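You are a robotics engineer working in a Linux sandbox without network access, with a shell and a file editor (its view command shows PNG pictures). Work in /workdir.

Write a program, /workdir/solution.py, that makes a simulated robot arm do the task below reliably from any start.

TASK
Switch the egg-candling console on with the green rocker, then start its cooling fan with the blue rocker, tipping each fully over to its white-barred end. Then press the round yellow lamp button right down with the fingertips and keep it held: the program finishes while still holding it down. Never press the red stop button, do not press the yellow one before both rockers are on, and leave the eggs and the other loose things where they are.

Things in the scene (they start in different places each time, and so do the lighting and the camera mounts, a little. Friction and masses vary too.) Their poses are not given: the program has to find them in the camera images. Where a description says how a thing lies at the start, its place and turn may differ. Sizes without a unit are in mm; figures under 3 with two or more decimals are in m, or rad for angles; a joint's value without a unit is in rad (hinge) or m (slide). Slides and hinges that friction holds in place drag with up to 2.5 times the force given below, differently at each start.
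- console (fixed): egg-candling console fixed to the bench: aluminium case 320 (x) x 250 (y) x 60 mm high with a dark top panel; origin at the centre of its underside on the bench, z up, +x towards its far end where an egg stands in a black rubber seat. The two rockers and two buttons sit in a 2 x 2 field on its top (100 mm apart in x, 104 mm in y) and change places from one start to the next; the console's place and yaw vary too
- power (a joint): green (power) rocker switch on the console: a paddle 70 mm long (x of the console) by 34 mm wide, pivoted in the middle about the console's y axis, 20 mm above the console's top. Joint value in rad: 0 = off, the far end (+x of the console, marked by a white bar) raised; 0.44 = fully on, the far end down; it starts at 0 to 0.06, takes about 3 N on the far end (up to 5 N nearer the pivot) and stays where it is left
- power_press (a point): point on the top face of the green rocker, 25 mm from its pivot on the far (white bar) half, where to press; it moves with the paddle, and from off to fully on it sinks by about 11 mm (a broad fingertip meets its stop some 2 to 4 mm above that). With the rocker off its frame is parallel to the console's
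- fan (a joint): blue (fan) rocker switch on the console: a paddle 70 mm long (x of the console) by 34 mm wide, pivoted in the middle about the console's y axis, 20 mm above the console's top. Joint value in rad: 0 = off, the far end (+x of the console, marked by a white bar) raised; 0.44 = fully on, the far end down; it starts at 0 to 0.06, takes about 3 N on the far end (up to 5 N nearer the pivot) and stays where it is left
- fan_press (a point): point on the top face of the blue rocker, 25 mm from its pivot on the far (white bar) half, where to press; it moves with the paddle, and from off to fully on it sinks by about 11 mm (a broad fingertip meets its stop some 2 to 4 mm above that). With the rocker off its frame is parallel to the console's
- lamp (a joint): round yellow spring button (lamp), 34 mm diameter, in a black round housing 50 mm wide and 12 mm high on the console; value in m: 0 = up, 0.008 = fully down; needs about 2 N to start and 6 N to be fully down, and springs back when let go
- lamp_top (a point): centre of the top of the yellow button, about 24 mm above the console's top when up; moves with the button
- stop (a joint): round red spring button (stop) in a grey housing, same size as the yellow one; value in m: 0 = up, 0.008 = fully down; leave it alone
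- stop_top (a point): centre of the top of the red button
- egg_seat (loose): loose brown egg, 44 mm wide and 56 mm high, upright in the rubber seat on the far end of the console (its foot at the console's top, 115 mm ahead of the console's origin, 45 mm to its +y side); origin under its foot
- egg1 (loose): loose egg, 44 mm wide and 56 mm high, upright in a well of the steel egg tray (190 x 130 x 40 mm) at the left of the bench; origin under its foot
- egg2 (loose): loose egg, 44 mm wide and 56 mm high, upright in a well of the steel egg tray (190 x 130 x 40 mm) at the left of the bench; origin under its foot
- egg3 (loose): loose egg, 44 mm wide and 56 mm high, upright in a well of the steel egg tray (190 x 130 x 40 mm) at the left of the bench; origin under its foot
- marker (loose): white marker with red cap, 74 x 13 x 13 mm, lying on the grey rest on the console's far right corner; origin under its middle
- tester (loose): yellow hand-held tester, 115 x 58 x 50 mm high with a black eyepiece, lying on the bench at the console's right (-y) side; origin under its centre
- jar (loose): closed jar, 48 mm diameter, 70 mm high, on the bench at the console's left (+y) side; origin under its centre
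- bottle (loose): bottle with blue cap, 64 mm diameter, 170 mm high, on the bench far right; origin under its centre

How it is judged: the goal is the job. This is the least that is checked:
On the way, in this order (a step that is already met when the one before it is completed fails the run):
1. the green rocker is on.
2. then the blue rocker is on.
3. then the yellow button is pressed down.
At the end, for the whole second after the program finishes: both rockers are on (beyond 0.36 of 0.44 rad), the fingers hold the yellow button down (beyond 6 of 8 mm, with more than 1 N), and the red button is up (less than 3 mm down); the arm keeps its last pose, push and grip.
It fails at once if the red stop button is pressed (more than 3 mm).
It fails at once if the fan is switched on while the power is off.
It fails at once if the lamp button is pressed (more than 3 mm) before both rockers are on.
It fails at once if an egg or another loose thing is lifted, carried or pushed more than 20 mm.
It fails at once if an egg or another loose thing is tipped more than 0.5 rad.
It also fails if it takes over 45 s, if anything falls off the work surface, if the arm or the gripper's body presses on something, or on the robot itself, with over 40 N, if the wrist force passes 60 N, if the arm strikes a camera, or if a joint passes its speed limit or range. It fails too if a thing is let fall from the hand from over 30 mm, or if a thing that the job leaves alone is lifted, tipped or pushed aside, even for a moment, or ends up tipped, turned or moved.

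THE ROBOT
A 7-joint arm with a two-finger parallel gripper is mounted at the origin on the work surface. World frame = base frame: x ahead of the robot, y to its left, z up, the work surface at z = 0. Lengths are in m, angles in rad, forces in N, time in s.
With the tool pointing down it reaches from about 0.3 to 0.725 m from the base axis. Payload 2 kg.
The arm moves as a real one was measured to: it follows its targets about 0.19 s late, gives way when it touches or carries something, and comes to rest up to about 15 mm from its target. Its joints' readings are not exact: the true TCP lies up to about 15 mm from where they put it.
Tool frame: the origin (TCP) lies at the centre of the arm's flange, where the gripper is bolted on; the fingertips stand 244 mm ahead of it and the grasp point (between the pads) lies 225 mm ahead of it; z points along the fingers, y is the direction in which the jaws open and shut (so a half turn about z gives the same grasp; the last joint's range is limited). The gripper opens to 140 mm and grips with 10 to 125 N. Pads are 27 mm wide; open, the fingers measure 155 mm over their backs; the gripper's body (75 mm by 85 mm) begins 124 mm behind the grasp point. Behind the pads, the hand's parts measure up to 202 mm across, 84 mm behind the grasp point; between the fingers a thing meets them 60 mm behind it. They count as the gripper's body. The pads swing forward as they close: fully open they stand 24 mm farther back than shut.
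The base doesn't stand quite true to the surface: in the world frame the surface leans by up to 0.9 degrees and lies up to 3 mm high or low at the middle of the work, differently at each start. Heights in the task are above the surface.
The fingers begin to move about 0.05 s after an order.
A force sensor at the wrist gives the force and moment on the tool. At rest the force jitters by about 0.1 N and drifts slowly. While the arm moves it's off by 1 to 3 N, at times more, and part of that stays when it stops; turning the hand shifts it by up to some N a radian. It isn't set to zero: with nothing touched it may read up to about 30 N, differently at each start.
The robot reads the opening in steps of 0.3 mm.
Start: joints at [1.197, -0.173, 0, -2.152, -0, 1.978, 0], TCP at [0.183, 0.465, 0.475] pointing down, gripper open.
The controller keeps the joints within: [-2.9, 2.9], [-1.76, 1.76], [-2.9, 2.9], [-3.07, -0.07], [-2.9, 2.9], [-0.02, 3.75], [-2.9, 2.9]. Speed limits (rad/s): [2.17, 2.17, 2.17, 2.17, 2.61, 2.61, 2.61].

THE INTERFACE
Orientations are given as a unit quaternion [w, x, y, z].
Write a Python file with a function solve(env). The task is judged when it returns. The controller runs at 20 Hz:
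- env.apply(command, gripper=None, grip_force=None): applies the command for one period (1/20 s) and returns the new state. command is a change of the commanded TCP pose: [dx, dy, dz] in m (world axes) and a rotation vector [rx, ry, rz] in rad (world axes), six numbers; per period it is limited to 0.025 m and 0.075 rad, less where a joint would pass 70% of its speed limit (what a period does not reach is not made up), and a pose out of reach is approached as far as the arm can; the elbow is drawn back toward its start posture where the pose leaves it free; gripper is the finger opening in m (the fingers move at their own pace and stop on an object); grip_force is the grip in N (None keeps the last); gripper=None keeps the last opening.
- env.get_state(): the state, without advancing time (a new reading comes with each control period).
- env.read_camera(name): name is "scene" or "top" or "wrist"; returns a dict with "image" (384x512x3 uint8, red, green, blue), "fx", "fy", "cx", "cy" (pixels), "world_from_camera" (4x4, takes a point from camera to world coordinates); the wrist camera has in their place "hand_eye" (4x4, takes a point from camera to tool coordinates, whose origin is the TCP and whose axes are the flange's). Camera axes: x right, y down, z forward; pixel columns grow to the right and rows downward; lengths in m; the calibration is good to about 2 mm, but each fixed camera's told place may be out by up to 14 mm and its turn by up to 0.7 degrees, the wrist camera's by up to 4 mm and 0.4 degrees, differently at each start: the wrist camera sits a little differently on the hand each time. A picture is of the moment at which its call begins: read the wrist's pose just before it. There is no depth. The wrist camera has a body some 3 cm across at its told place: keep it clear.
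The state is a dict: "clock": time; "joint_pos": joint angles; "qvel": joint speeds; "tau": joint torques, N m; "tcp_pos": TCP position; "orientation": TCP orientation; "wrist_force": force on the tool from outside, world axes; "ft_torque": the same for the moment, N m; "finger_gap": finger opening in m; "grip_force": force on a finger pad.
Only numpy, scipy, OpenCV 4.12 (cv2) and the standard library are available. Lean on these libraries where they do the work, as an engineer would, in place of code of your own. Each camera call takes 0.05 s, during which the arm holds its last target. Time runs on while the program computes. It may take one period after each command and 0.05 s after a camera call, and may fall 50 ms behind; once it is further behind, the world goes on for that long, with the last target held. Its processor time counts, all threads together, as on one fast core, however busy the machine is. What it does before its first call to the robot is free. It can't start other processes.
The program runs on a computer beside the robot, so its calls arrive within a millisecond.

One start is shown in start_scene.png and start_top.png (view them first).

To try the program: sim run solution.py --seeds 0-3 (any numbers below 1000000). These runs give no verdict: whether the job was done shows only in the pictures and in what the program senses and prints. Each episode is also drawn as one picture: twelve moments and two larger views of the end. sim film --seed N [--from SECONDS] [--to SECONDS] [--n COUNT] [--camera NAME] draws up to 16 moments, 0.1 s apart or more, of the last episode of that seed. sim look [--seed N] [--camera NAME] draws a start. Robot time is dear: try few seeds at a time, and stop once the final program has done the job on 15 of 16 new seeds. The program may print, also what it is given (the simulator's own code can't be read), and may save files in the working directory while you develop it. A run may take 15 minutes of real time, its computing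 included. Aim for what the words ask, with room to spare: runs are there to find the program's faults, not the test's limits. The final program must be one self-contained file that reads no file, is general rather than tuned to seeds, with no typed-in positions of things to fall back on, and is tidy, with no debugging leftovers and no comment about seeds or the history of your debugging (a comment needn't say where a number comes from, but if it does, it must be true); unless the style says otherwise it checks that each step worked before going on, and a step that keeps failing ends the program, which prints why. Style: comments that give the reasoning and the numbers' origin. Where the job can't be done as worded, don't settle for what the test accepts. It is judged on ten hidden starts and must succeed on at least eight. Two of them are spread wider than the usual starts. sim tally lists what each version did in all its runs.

View /workdir/start_scene.png

View /workdir/start_top.png

```bash
cd /workdir; ls -la; sim --help; sim run --help; sim look --help; sim film --help; python3 -c "import cv2,scipy,numpy;print(cv2.__version__,scipy.__version__,numpy.__version__)"; nproc
```

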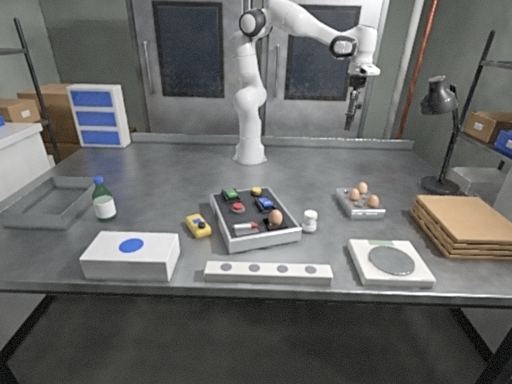

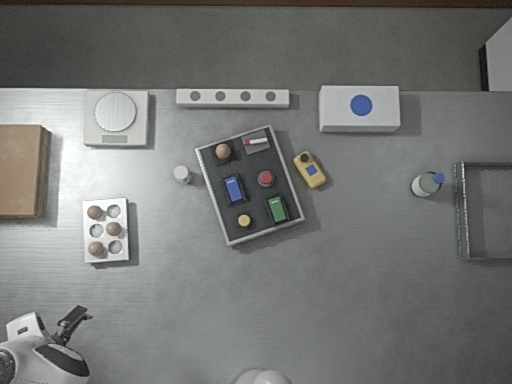

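```text
total 544
drwxr-xr-x  3 agent agent   4096 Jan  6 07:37 .
drwxr-xr-x 23 root  root    4096 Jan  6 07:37 ..
drwxr-xr-x  2 agent agent   4096 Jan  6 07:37 pics
-rw-r--r--  1 agent agent 286388 Jan  1  1970 start_scene.png
-rw-r--r--  1 agent agent 256749 Jan  1  1970 start_top.png
usage: sim [-h] {run,look,film,tally} ...

positional arguments:
  {run,look,film,tally}

options:
  -h, --help            show this help message and exit
usage: sim run [-h] [--seeds SEEDS] [--film] program

positional arguments:
  program

options:
  -h, --help     show this help message and exit
  --seeds SEEDS
  --film
usage: sim look [-h] [--seed SEED] [--camera CAMERA]

options:
  -h, --help       show this help message and exit
  --seed SEED
  --camera CAMERA
usage: sim film [-h] [--seed SEED] [--from START] [--to STOP] [--n N]
                [--camera CAMERA]

options:
  -h, --help       show this help message and exit
  --seed SEED
  --from START
  --to STOP
  --n N
  --camera CAMERA
4.12.0 1.16.1 2.3.5
4
```

```bash
cd /workdir; for s in 1 2 3 4 5 6 7 8; do sim look --seed $s --camera top; done; sim look --seed 1 --camera wrist; ls pics
```

```text
picture: /workdir/pics/look_1.png
picture: /workdir/pics/look_2.png
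picture: /workdir/pics/look_3.png
picture: /workdir/pics/look_4.png
picture: /workdir/pics/look_5.png
picture: /workdir/pics/look_6.png
picture: /workdir/pics/look_7.png
picture: /workdir/pics/look_8.png
picture: /workdir/pics/look_9.png
look_1.png
look_2.png
look_3.png
look_4.png
look_5.png
look_6.png
look_7.png
look_8.png
look_9.png
```

```bash
cd /workdir; python3 -c "
import cv2,numpy as np
I=[cv2.imread(f'pics/look_{i}.png') for i in range(1,10)]
print([i.shape for i in I])
I=[cv2.resize(i,(512,384)) for i in I]
cv2.imwrite('m.png',np.vstack([np.hstack(I[k:k+3]) for k in (0,3,6)]))"
```

View /workdir/m.png

```text
[(384, 512, 3), (384, 512, 3), (384, 512, 3), (384, 512, 3), (384, 512, 3), (384, 512, 3), (384, 512, 3), (384, 512, 3), (384, 512, 3)]
```

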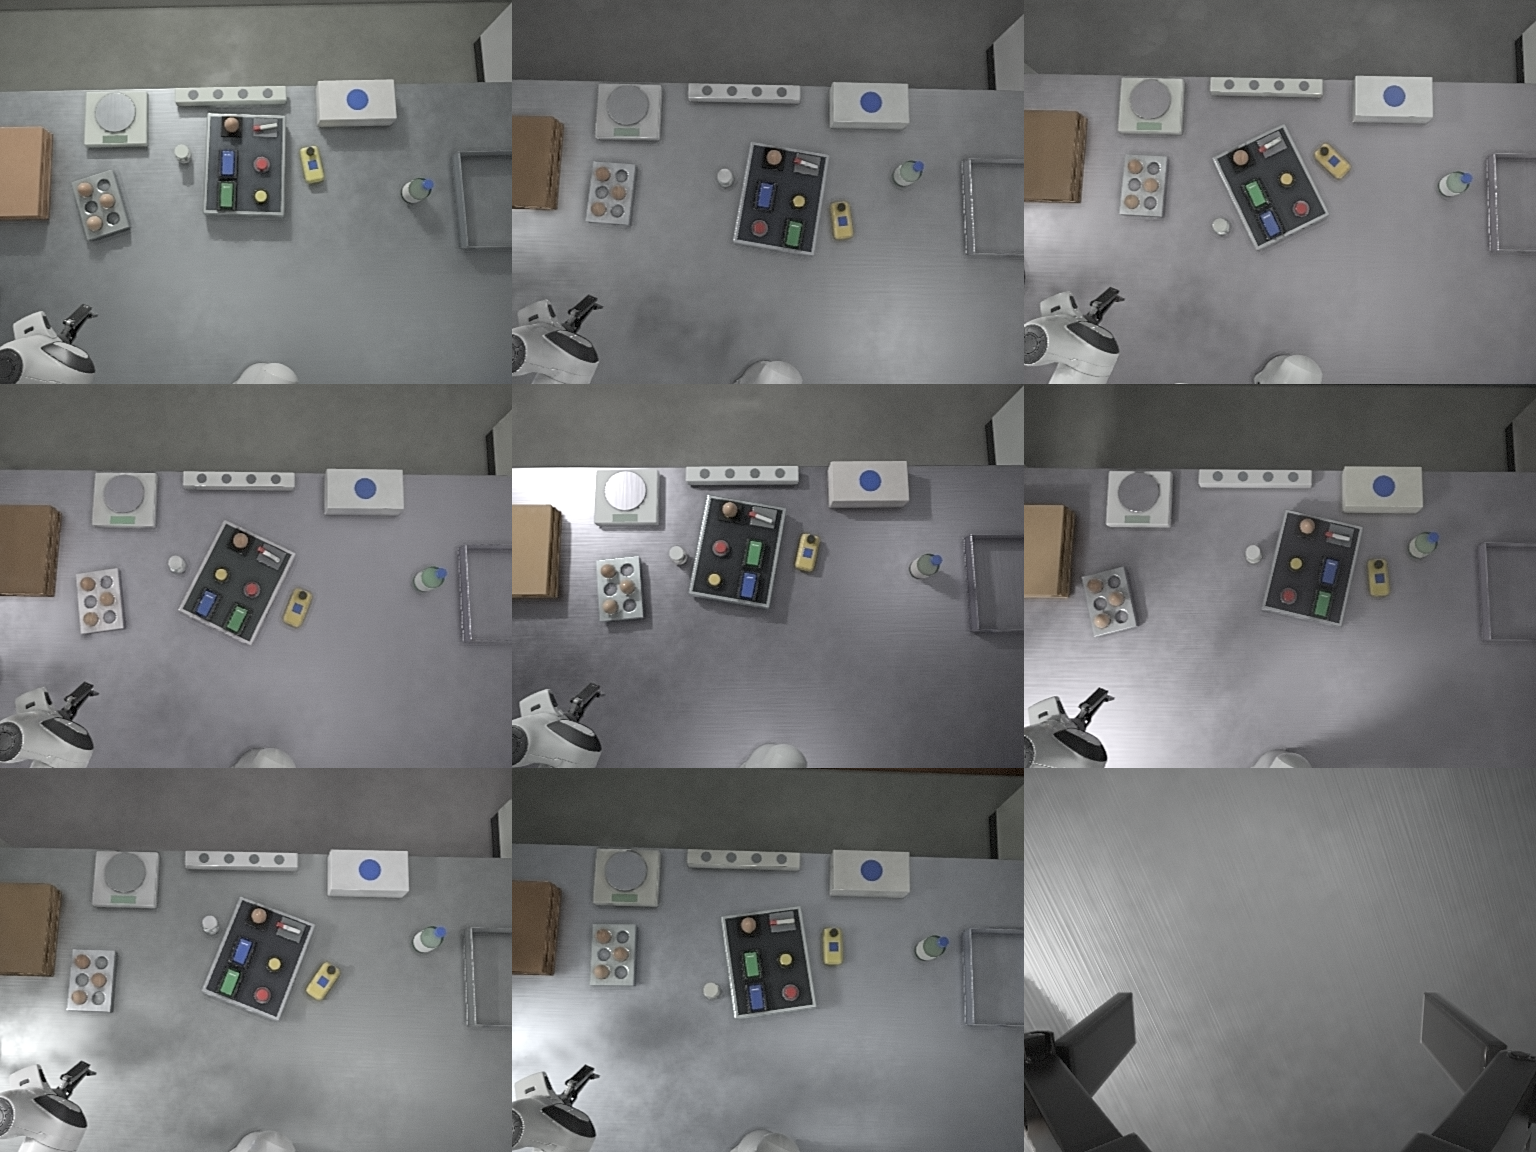

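```bash
cd /workdir; mkdir -p d; cat > probe.py <<'E'
import numpy as np, cv2, pickle
from scipy.spatial.transform import Rotation as R
np.set_printoptions(precision=4,suppress=True,linewidth=160)
def rot(s): q=s['orientation']; return R.from_quat([q[1],q[2],q[3],q[0]])
def solve(env):
    s=env.get_state(); print(s); print(rot(s).as_matrix())
    out={}
    for n in ('scene','top','wrist'):
        c=env.read_camera(n); out[n]=c
        print(n,{k:v for k,v in c.items() if k!='image'})
    p=np.array(s['tcp_pos']); r=rot(s)
    log=[]
    def go(P,Q,T,hold):
        nonlocal p,r
        p0=p.copy(); r0=r; rv=(Q*r0.inv()).as_rotvec(); n=int(T*20)
        for i in range(1,n+hold+1):
            u=min(1,i/n); u=u*u*(3-2*u)
            pn=p0+u*(np.array(P)-p0); rn=R.from_rotvec(u*rv)*r0
            s=env.apply(np.r_[pn-p,(rn*r.inv()).as_rotvec()],gripper=0.0); p,r=pn,rn
            log.append((p.copy(),r.as_quat(),s))
        print('err',s['tcp_pos']-p,(rot(s)*r.inv()).as_rotvec(),s['joint_pos'],s['wrist_force'],s['finger_gap'])
        return s
    views=[]
    D=lambda y:R.from_euler('z',y)*R.from_euler('x',np.pi)
    for P,y,T in (([.5,0,.55],0,3),([.5,0,.45],0,1),([.55,0,.42],0,1),([.55,.05,.42],0.5,1),([.55,-.05,.42],-0.5,2)):
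        go(P,D(y),T,20); s=env.get_state()
        views.append((s,env.read_camera('wrist'),env.read_camera('top'),env.read_camera('scene')))
    pickle.dump((out,views,log),open('d/probe.pkl','wb'))
E
sim run probe.py --seeds 2; python3 -c "
import pickle,cv2,numpy as np
o,v,l=pickle.load(open('d/probe.pkl','rb'))
I=[x[1]['image'] for x in v]+[v[2][3]['image']]
cv2.imwrite('m.png',np.vstack([np.hstack(I[:3]),np.hstack(I[3:])])[...,::-1])"
```

View /workdir/m.png

```text
seed 2: ran (15.2 s)
  peaks (forces smoothed over 0.04 s; joint_speed as a share of its limit): {'wrist_N': 0.84, 'joint_speed': 0.23}
  printed:
    {'clock': 0.0, 'joint_pos': array([ 1.197 , -0.1742, -0.0003, -2.151 , -0.    ,  1.9786,  0.    ]), 'qvel': array([ 0.0013,  0.0005,  0.0013, -0.0021,  0.0009,  0.0008,  0.0003]), 'tau': array([ -0.0175, -25.5116,  -0.202 ,  23.6165,   0.6568,   2.4518,  -0.0657]), 'tcp_pos': array([0.1827, 0.4655, 0.4759]), 'orientation': array([-0.0005,  0.8263,  0.5633,  0.0007]), 'wrist_force': array([ -0.5447,  -5.0679, -20.0863]), 'ft_torque': array([ 0.1782,  0.2779, -0.0762]), 'grip_force': 0.0, 'finger_gap': 0.139988}
    [[ 0.3654  0.9308  0.0006]
     [ 0.9308 -0.3654  0.0017]
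     [ 0.0018 -0.     -1.    ]]
    scene {'fx': 300.9462191034712, 'fy': 300.9462191034712, 'cx': 252.41731419476477, 'cy': 194.69452776044682, 'world_from_camera': array([[-0.0148,  0.514 , -0.8577,  1.5561],
           [ 0.9999,  0.0044, -0.0146,  0.0349],
           [-0.0037, -0.8578, -0.514 ,  0.6515],
           [ 0.    ,  0.    ,  0.    ,  1.    ]])}
    top {'fx': 501.1977962262256, 'fy': 501.1977962262256, 'cx': 251.14148072623718, 'cy': 192.62674120134565, 'world_from_camera': array([[ 0.0131, -0.9858,  0.1672,  0.3325],
           [-0.9999, -0.0144, -0.0067,  0.0265],
           [ 0.009 , -0.1671, -0.9859,  1.5875],
           [ 0.    ,  0.    ,  0.    ,  1.    ]])}
    wrist {'fx': 429.70283067115577, 'fy': 429.70283067115577, 'cx': 255.2122480037397, 'cy': 191.7474607372714, 'hand_eye': array([[ 0.0004,  0.9777,  0.2099, -0.0699],
           [-1.    ,  0.0006, -0.0008,  0.0015],
           [-0.0009, -0.2099,  0.9777,  0.0203],
           [ 0.    ,  0.    ,  0.    ,  1.    ]])}
    err [-0.0015  0.0003 -0.0026] [-0.0143 -0.0205 -0.0049] [ 0.2942 -0.2156 -0.2634 -2.0063 -0.0731  1.8173  0.0581] [ -1.1917  -5.7502 -19.5937] 0.0
    err [0.0019 0.0004 0.001 ] [-0.0187  0.0144 -0.0061] [ 0.1478 -0.1488 -0.1386 -2.1831 -0.0433  2.0207  0.036 ] [ -1.0994  -5.6702 -20.0492] 0.0
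    err [-0.0036  0.0005 -0.0003] [-0.0184  0.009  -0.0058] [ 0.0782  0.01   -0.0757 -2.0848 -0.0202  2.0856  0.0184] [ -1.2884  -5.8479 -20.2743] 0.0
    err [-0.0041 -0.0018  0.0002] [-0.0178  0.0057 -0.0079] [ 0.0878  0.0137  0.002  -2.0793 -0.0198  2.0856 -0.3924] [ -1.1224  -5.8084 -20.3453] 0.0
    err [-0.0043 -0.0004  0.0001] [-0.0136  0.0089  0.0201] [-0.0258  0.0138 -0.0651 -2.0793 -0.0156  2.0856  0.3967] [ -1.7805  -5.5274 -19.9199] 0.0
seed 2 drawn, picture: /workdir/pics/film_1_2.png
1 run
```

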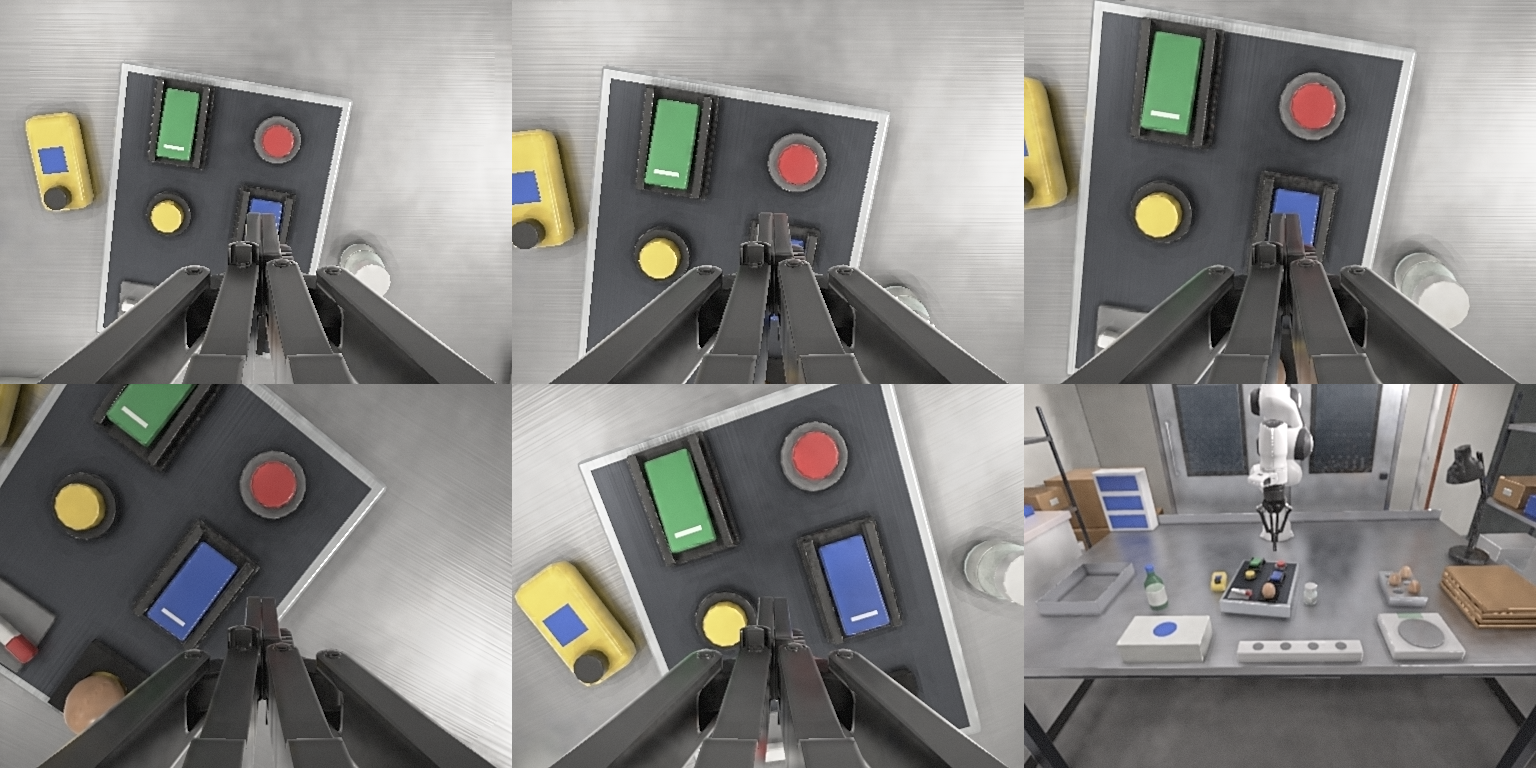

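```bash
cd /workdir; python3 -c "
import pickle,cv2,numpy as np
o,v,l=pickle.load(open('d/probe.pkl','rb'))
a=cv2.resize(v[4][1]['image'][30:300,90:400],None,fx=3,fy=3,interpolation=cv2.INTER_CUBIC)
b=cv2.resize(v[2][3]['image'][100:235,190:300],None,fx=6,fy=6,interpolation=cv2.INTER_CUBIC)
cv2.imwrite('m.png',np.hstack([a,b])[...,::-1])
from scipy.spatial.transform import Rotation as R
np.set_printoptions(precision=4,suppress=True,linewidth=160)
for p,q,s in l[50:200:3]:
  o=s['orientation'];r=R.from_quat([*o[1:],o[0]])
  print(round(s['clock'],2),p,s['tcp_pos']-p,(r*R.from_quat(q).inv()).as_rotvec(),s['wrist_force'])
"
```

View /workdir/m.png

View /workdir/pics/film_1_2.png

```text
2.7 [0.4807 0.0283 0.5455] [-0.0233  0.0228 -0.0059] [ 0.0139 -0.0267  0.0811] [ -1.6298  -6.4469 -20.2957]
2.85 [0.4911 0.013  0.5479] [-0.0191  0.0174 -0.0054] [ 0.0011 -0.0274  0.0669] [ -2.0297  -5.2612 -20.4682]
3.0 [0.4977 0.0034 0.5495] [-0.014   0.0113 -0.0045] [-0.0076 -0.0265  0.0491] [ -0.6295  -6.519  -19.537 ]
3.15 [0.5  0.   0.55] [-0.0077  0.0036 -0.0037] [-0.0098 -0.0245  0.0263] [ -0.1606  -6.3443 -19.4419]
3.3 [0.5  0.   0.55] [-0.0029 -0.0016 -0.0032] [-0.0108 -0.0223  0.0091] [ -0.6601  -6.7418 -19.8574]
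3.45 [0.5  0.   0.55] [-0.0013 -0.0013 -0.0032] [-0.012  -0.0208  0.0052] [ -1.1895  -5.6456 -20.0547]
3.6 [0.5  0.   0.55] [-0.0012 -0.0001 -0.003 ] [-0.0128 -0.0205  0.0042] [ -1.065   -5.8135 -19.5747]
3.75 [0.5  0.   0.55] [-0.0014  0.0002 -0.0028] [-0.0133 -0.0206  0.0019] [ -1.3059  -5.7721 -19.5588]
3.9 [0.5  0.   0.55] [-0.0015  0.0001 -0.0026] [-0.0136 -0.0208 -0.001 ] [ -1.1995  -5.8181 -19.5552]
4.05 [0.5  0.   0.55] [-0.0015  0.0002 -0.0026] [-0.014  -0.0207 -0.0035] [ -0.897   -6.044  -19.7525]
4.35 [0.5    0.     0.5493] [-0.0015  0.0003 -0.0019] [-0.0149 -0.0202 -0.0065] [ -1.0927  -5.7794 -19.6637]
4.5 [0.5    0.     0.5396] [-0.0014  0.0003  0.0074] [-0.015  -0.0195 -0.0068] [ -1.2324  -5.1736 -18.9852]
4.65 [0.5    0.     0.5218] [-0.0004  0.0003  0.0217] [-0.016  -0.0123 -0.007 ] [ -0.759   -6.2301 -18.4932]
4.8 [0.5 0.  0.5] [0.0006 0.0004 0.0307] [-0.0174  0.0018 -0.0069] [ -0.6479  -5.01   -19.8441]
4.95 [0.5    0.     0.4782] [0.0021 0.0006 0.031 ] [-0.0183  0.0054 -0.0065] [ -1.3157  -5.6517 -20.7677]
5.1 [0.5    0.     0.4604] [0.0029 0.0006 0.025 ] [-0.0191  0.0087 -0.0061] [ -0.0153  -6.6969 -22.0506]
5.25 [0.5    0.     0.4507] [0.0028 0.0006 0.0146] [-0.0195  0.0117 -0.0058] [ -0.6059  -5.1528 -20.4689]
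5.4 [0.5  0.   0.45] [0.0023 0.0005 0.0031] [-0.0197  0.0148 -0.0057] [ -1.7642  -4.7175 -20.807 ]
5.55 [0.5  0.   0.45] [0.0019 0.0005 0.0004] [-0.0196  0.0161 -0.0059] [ -1.4942  -5.7436 -20.2476]
5.7 [0.5  0.   0.45] [0.0019 0.0004 0.0006] [-0.0191  0.0151 -0.0061] [ -1.3187  -5.6746 -19.7726]
5.85 [0.5  0.   0.45] [0.0019 0.0004 0.0007] [-0.019   0.0148 -0.0061] [ -1.524   -5.9247 -19.8324]
6.0 [0.5  0.   0.45] [0.0019 0.0004 0.0008] [-0.0189  0.0146 -0.0061] [ -1.3484  -5.5961 -19.9428]
6.15 [0.5  0.   0.45] [0.0019 0.0004 0.0009] [-0.0188  0.0145 -0.0061] [ -1.4367  -5.3776 -19.8534]
6.3 [0.5  0.   0.45] [0.0019 0.0004 0.001 ] [-0.0187  0.0144 -0.0061] [ -1.0994  -5.6702 -20.0492]
6.6 [0.503  0.     0.4482] [-0.0012  0.0003  0.0029] [-0.0186  0.0142 -0.0061] [ -1.6823  -5.9871 -20.1078]
6.75 [0.5108 0.     0.4435] [-0.0084  0.0004  0.0074] [-0.0178  0.0112 -0.006 ] [ -0.77    -5.3608 -19.7708]
6.9 [0.5213 0.     0.4372] [-0.0161  0.0004  0.0101] [-0.0165  0.0064 -0.0057] [ -1.7052  -5.7009 -19.3995]
7.05 [0.5324 0.     0.4306] [-0.0209  0.0005  0.0101] [-0.0161  0.0046 -0.0055] [ -1.6828  -5.1301 -20.0115]
7.2 [0.5422 0.     0.4247] [-0.0208  0.0005  0.009 ] [-0.0164  0.0046 -0.0055] [ -1.3311  -5.8442 -19.9091]
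7.35 [0.5486 0.     0.4208] [-0.0166  0.0005  0.0062] [-0.017   0.006  -0.0056] [ -2.1643  -5.0704 -20.5211]
7.5 [0.55 0.   0.42] [-0.0096  0.0005  0.0018] [-0.0178  0.0085 -0.0057] [ -0.7866  -5.5863 -20.4494]
7.65 [0.55 0.   0.42] [-0.0051  0.0005 -0.0009] [-0.0184  0.0109 -0.0058] [ -1.3506  -6.0767 -20.2343]
7.8 [0.55 0.   0.42] [-0.0039  0.0005 -0.0009] [-0.0185  0.0103 -0.0058] [ -1.5316  -5.7084 -20.2323]
7.95 [0.55 0.   0.42] [-0.0036  0.0005 -0.0004] [-0.0185  0.0092 -0.0058] [ -1.46    -5.7939 -20.1973]
8.1 [0.55 0.   0.42] [-0.0036  0.0005 -0.0003] [-0.0185  0.009  -0.0058] [ -1.2212  -5.951  -20.0129]
8.25 [0.55 0.   0.42] [-0.0036  0.0005 -0.0003] [-0.0184  0.009  -0.0058] [ -1.4622  -5.7412 -20.1555]
8.4 [0.55 0.   0.42] [-0.0036  0.0005 -0.0003] [-0.0184  0.009  -0.0058] [ -1.2477  -5.7438 -20.2679]
8.7 [0.55   0.0014 0.42  ] [-0.0036 -0.001  -0.0003] [-0.0184  0.0089 -0.0197] [ -1.212   -5.9722 -20.2244]
8.85 [0.55   0.0078 0.42  ] [-0.0036 -0.0064 -0.0003] [-0.0186  0.0084 -0.0701] [ -1.4767  -6.1892 -19.8262]
9.0 [0.55   0.0176 0.42  ] [-0.0036 -0.0114 -0.0003] [-0.0188  0.0078 -0.1162] [ -2.4589  -5.9568 -19.8197]
9.15 [0.55   0.0287 0.42  ] [-0.0037 -0.0139 -0.0002] [-0.0188  0.0071 -0.1419] [ -0.2174  -7.251  -20.7857]
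9.3 [0.55   0.0392 0.42  ] [-0.004  -0.0142  0.    ] [-0.0185  0.0063 -0.143 ] [ -0.4261  -6.1533 -20.1669]
9.45 [0.55  0.047 0.42 ] [-0.0043 -0.0119  0.0003] [-0.0182  0.0055 -0.118 ] [ -0.4292  -5.4541 -19.7174]
9.6 [0.55 0.05 0.42] [-0.0044 -0.0064  0.0004] [-0.018   0.0053 -0.0664] [ -0.4839  -6.5534 -20.6722]
9.75 [0.55 0.05 0.42] [-0.0043 -0.0022  0.0003] [-0.0178  0.0055 -0.0241] [ -0.5658  -5.6337 -20.2264]
9.9 [0.55 0.05 0.42] [-0.0042 -0.0018  0.0002] [-0.0178  0.0057 -0.0123] [ -1.0502  -5.4534 -20.2542]
10.05 [0.55 0.05 0.42] [-0.0041 -0.0018  0.0002] [-0.0178  0.0057 -0.0091] [ -0.9642  -5.7123 -20.0155]
10.2 [0.55 0.05 0.42] [-0.0041 -0.0018  0.0002] [-0.0178  0.0057 -0.0082] [ -1.0631  -5.8879 -20.2027]
10.35 [0.55 0.05 0.42] [-0.0041 -0.0018  0.0002] [-0.0178  0.0057 -0.008 ] [ -1.1456  -5.8086 -20.456 ]
10.5 [0.55 0.05 0.42] [-0.0041 -0.0018  0.0002] [-0.0178  0.0057 -0.008 ] [ -0.9989  -5.7421 -20.3746]
```

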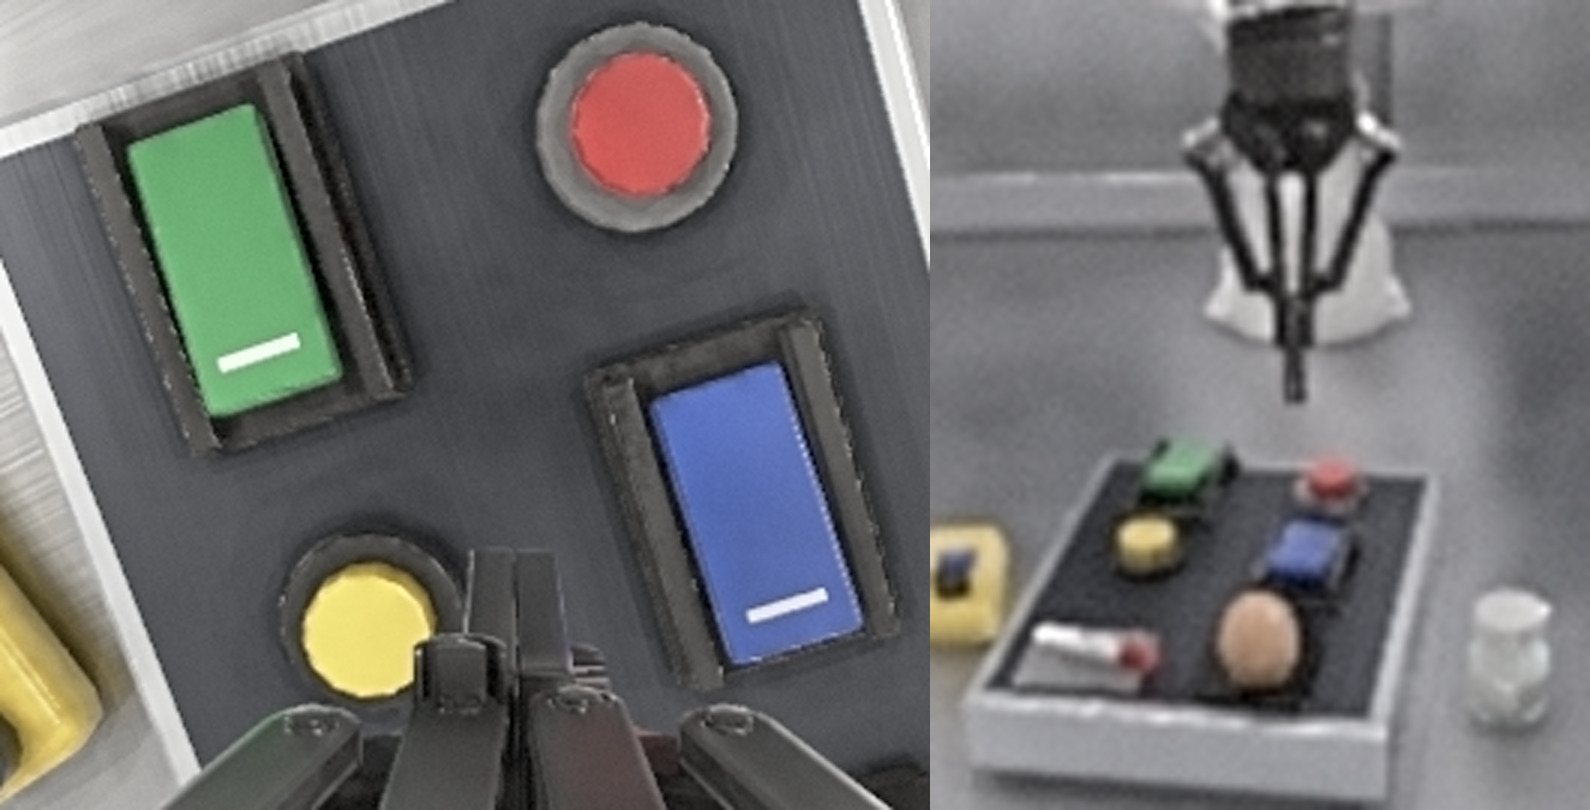

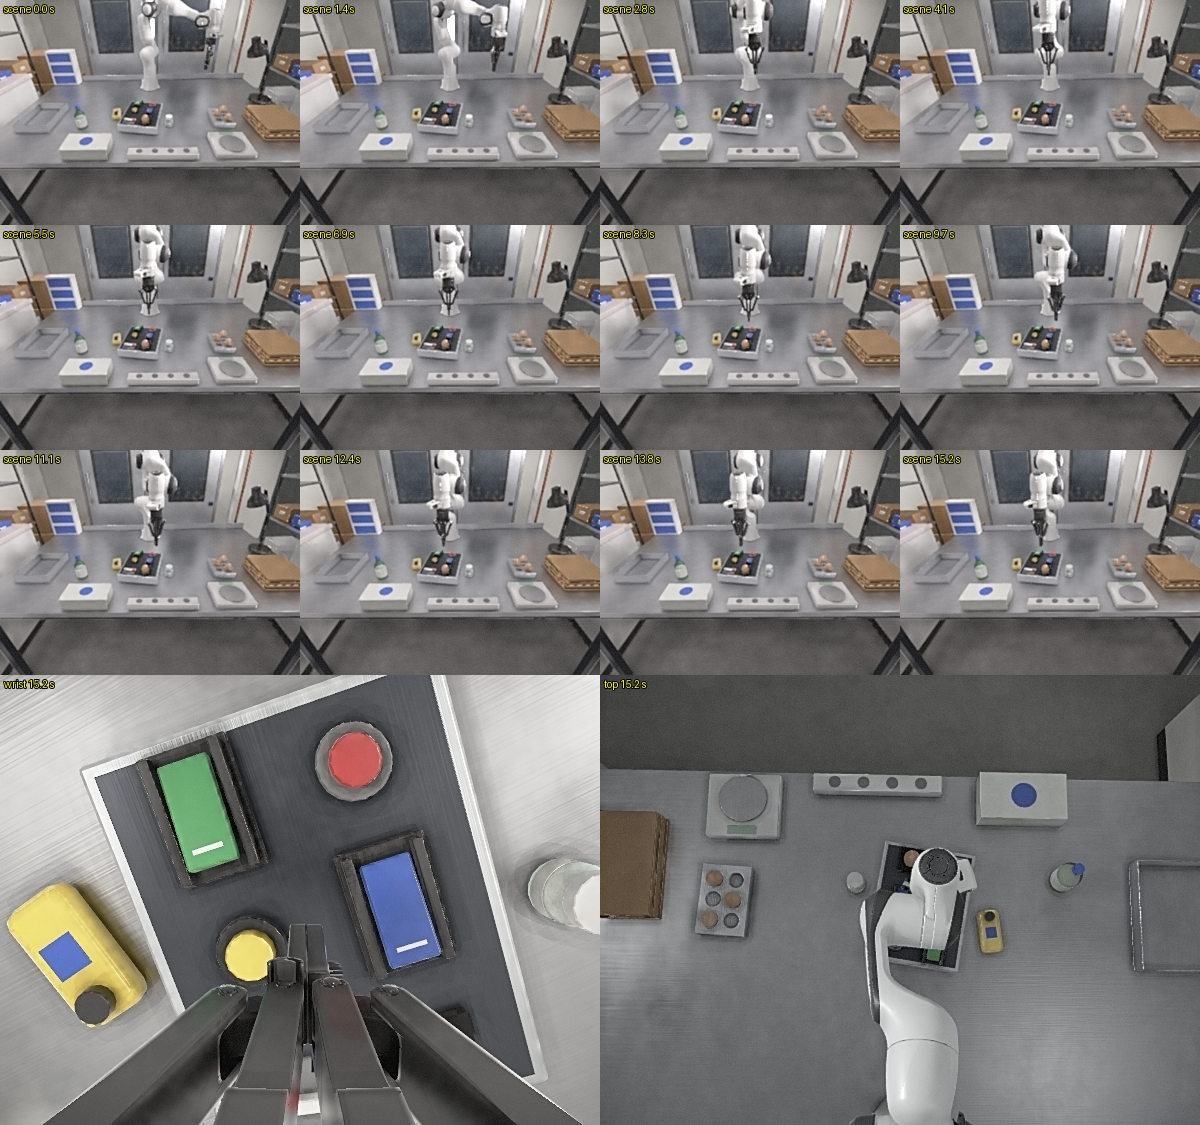

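```bash
cd /workdir; cat > vis.py <<'E'
import itertools
import cv2, numpy as np
from scipy.optimize import least_squares
from scipy.spatial.transform import Rotation
HUES={'green':(48,85),'blue':(103,125),'yellow':(19,35),'red':(172,186)}
def blobs(im,c,amin=20):
    hsv=cv2.cvtColor(cv2.GaussianBlur(im,(3,3),0),cv2.COLOR_RGB2HSV)
    lo,hi=HUES[c]
    m=((hsv[...,0].astype(int)-lo)%180<=hi-lo)&(hsv[...,1]>80)&(hsv[...,2]>55)
    cs,_=cv2.findContours(m.astype(np.uint8),cv2.RETR_EXTERNAL,cv2.CHAIN_APPROX_NONE)
    return [x for x in cs if cv2.contourArea(x)>amin]
def back(c,T,uv,z):
    uv=np.atleast_2d(uv)
    d=np.c_[(uv[:,0]-c['cx'])/c['fx'],(uv[:,1]-c['cy'])/c['fy'],np.ones(len(uv))]@T[:3,:3].T
    return T[:3,3]+d*((z-T[2,3])/d[:,2])[:,None]
def wT(s,c):
    T=np.eye(4);T[:3,:3]=Rotation.from_quat(s['orientation'],scalar_first=True).as_matrix();T[:3,3]=s['tcp_pos'];return T@c['hand_eye']
def show(c,T,z=.08):
    hsv=cv2.cvtColor(c['image'],cv2.COLOR_RGB2HSV)
    for n in HUES:
        for b in blobs(c['image'],n):
            P=back(c,T,b[:,0],z)[:,:2].astype(np.float32)*1000
            r=cv2.minAreaRect(P); m=np.zeros(hsv.shape[:2],np.uint8);cv2.drawContours(m,[b],-1,1,-1)
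            if 15<min(r[1])<50 and max(r[1])<90: print('  ',n,np.round(r[0],1),np.round(sorted(r[1]),1),round(r[2],1),np.median(hsv[m>0],0))
if __name__=='__main__':
    import pickle
    o,v,l=pickle.load(open('d/probe.pkl','rb'))
    for i in range(1,9):
        print('look',i);c=dict(o['top']);c['image']=cv2.imread(f'pics/look_{i}.png')[...,::-1].copy();show(c,c['world_from_camera'])
    for s,c,_,_ in v: print('wrist');show(c,wT(s,c))
E
python3 vis.py
```

```text
look 1
   blue [ 621.6 -524.6] [27.7 28.5] 87.5 [111. 113. 142.]
   blue [ 680.4 -170.2] [18.6 19. ] 0.9 [111.  111.5 142. ]
   blue [679.7  90.4] [40.2 75.8] 1.1 [112. 104. 157.]
   yellow [ 642.5 -175.5] [28.9 41. ] 6.7 [ 28.   88.  193.5]
   yellow [ 711.7 -165.5] [22.9 26.9] 10.6 [28.5 95.  98.5]
   red [676.5 -14.4] [30.9 30.9] 45.0 [  0. 106. 170.]
look 2
   blue [ 504.5 -223.5] [18.2 18.3] 0.8 [114. 113. 113.]
   blue [581.2  12. ] [42.5 76.3] 79.7 [114. 108. 116.]
   blue [ 678.4 -459.2] [25.3 28.4] 0.9 [113. 112. 126.]
   yellow [ 471.  -226.9] [27.8 43.2] 6.0 [ 23.  94. 163.]
   yellow [ 539.2 -216.3] [29.3 42.7] 12.2 [ 23.  89. 130.]
   yellow [564.4 -91.9] [19.  19.3] 63.9 [ 24.  94. 156.]
   red [481.3  25.9] [27.1 27.2] 0.8 [  0.  108.5 117.5]
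look 3
   blue [488.2  29.4] [40.8 62.9] 24.6 [113.  96. 138.]
   blue [ 642.3 -571.5] [25.1 28.4] 0.9 [112.  109.5 140. ]
   yellow [630.9 -16.4] [18.4 18.8] 0.6 [ 22.   93.5 180. ]
   red [540.4 -61.3] [27.4 27.7] 0.4 [  0. 106. 145.]
look 4
   blue [ 493.4 -123.2] [16.1 17.7] 63.5 [112.  105.  128.5]
   blue [502.3 153. ] [40.9 71.4] 65.2 [112.  105.5 133.5]
   blue [ 607.9 -563.9] [24.9 28.5] 0.8 [112.  109.5 138. ]
   yellow [ 462.4 -112. ] [28.7 45.6] 72.3 [ 23.  95. 169.]
   yellow [ 524.2 -135.6] [29.5 44.8] 68.0 [ 23.  89. 146.]
   yellow [595.6 109.2] [17.3 19.6] 45.6 [ 23.  93. 176.]
   red [550.   16.3] [30.2 30.4] 46.0 [  0. 104. 145.]
look 5
   green [657.8  47.2] [19.7 44.9] 81.6 [ 66.  89. 136.]
   blue [563.5  62. ] [44.8 79.5] 80.0 [113. 114. 135.]
   blue [ 647.8 -515. ] [24.7 25.9] 87.5 [113.  107.5 123.5]
   blue [ 665.4 -117.7] [15.7 18.6] 0.9 [113. 119. 128.]
   yellow [578.6 165.9] [17.2 17.5] 45.9 [ 24.  91. 185.]
   yellow [ 629.6 -114.5] [31.4 45.9] 81.2 [ 24.  91. 173.]
   yellow [ 698.8 -126.5] [22.5 41. ] 82.5 [ 24.  91. 118.]
   red [677.1 147.2] [28.4 30.9] 0.9 [  0. 107. 153.]
look 6
   blue [ 600.9 -146.8] [39.5 62.5] 73.2 [113.  96. 104.]
   blue [ 719.9 -470.1] [25.5 28.5] 0.9 [113. 108. 112.]
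   yellow [ 557.  -300.3] [30.4 42.8] 88.6 [ 25.  92. 130.]
   yellow [ 622.1 -286.7] [25.7 46.7] 39.1 [ 24.  88. 111.]
   yellow [631.4 -45.5] [15.3 18.8] 0.3 [ 25.  92. 142.]
   red [532.2 -23.4] [25.8 26. ] 45.8 [179. 104. 111.]
look 7
   blue [ 528.6 -201. ] [19.2 19.6] 45.2 [113. 116. 148.]
   blue [617.7  45.4] [44.4 82.4] 68.5 [113. 112. 157.]
   blue [ 688.  -566.2] [28.5 31.6] 0.9 [112. 113. 156.]
   yellow [ 498.7 -181.1] [27.3 46.8] 54.2 [ 25.   91.5 198. ]
   yellow [ 555.9 -219.6] [26.8 43.3] 61.7 [ 25.   85.  170.5]
   yellow [581.  -54.2] [15.1 17.5] 45.9 [ 25.   92.  195.5]
   red [486.5 -19.3] [30.3 33.2] 0.8 [  0. 107. 172.]
look 8
   green [572.5  51.8] [18.1 41.7] 8.1 [ 65.  87. 130.]
   blue [477.6  37. ] [41.5 76.8] 8.1 [113. 104. 128.]
   blue [ 635.2 -199. ] [15.4 15.9] 89.5 [112.  111.5 103.5]
   blue [ 656.  -535.4] [27.8 28.8] 87.2 [112. 116. 112.]
   yellow [594.1 -51.9] [15.3 18.6] 0.4 [ 27.  93. 161.]
   yellow [ 600.6 -198.7] [27.9 39.8] 89.5 [ 27.  92. 160.]
   yellow [ 670.8 -195. ] [27.8 40.3] 6.7 [ 27.  87. 140.]
   red [494.7 -69. ] [27.3 30.3] 0.8 [  0. 111. 141.]
wrist
   green [463.  -87.3] [29.8 66.7] 77.7 [ 63.  94. 171.]
   blue [551.5   4.8] [22.1 39.6] 68.0 [113. 124. 174.]
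   blue [ 499.7 -221.3] [24.2 24.2] 6.0 [113. 135. 194.]
   yellow [ 561.6 -103.7] [38.2 39.4] 42.6 [ 25.  126.5 235. ]
   red [480.5  15.7] [33.2 34.2] 89.8 [  1. 141. 198.]
wrist
   green [462.3 -84.2] [33.4 68.7] 76.8 [ 63.  92. 174.]
   blue [ 497.8 -214. ] [23.5 24.2] 6.1 [113. 136. 191.]
   yellow [ 560.7 -101.7] [37.9 39.7] 26.7 [ 26. 126. 236.]
   red [478.8  17. ] [33.  33.2] 89.9 [  1. 142. 202.]
wrist
   green [462.  -84.1] [34.1 67.5] 78.2 [ 63.  93. 167.]
   blue [560.9   4.6] [35.8 41.5] 82.8 [113. 133. 178.]
   yellow [ 560.  -100.9] [37.5 37.8] 89.9 [ 25. 127. 236.]
   red [478.4  18. ] [33.  33.4] 45.0 [  1. 144. 194.]
wrist
   green [467.1 -84.3] [34.  54.3] 78.4 [ 63.  92. 132.]
   blue [577.5   3.2] [36.9 75.3] 81.0 [113. 136. 147.]
   yellow [559.3 -99.6] [35.1 38.2] 28.2 [ 23. 137. 200.]
   red [682.9 -94.7] [18.4 21.3] 68.3 [  1. 134. 135.]
   red [477.5  19.9] [33.1 33.4] 73.2 [  1. 145. 158.]
wrist
   green [462.  -86.3] [34.  66.4] 78.9 [ 64.  95. 175.]
   blue [ 503.2 -215.3] [23.9 24. ] 6.1 [113. 135. 201.]
   blue [ 5.781e+02 -2.000e-01] [37.2 75.8] 81.2 [113. 125. 176.]
   yellow [ 559.2 -103.4] [34.7 39.6] 39.4 [ 26. 124. 239.]
   red [478.5  15.7] [33.  33.3] 63.2 [  1. 139. 200.]
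```

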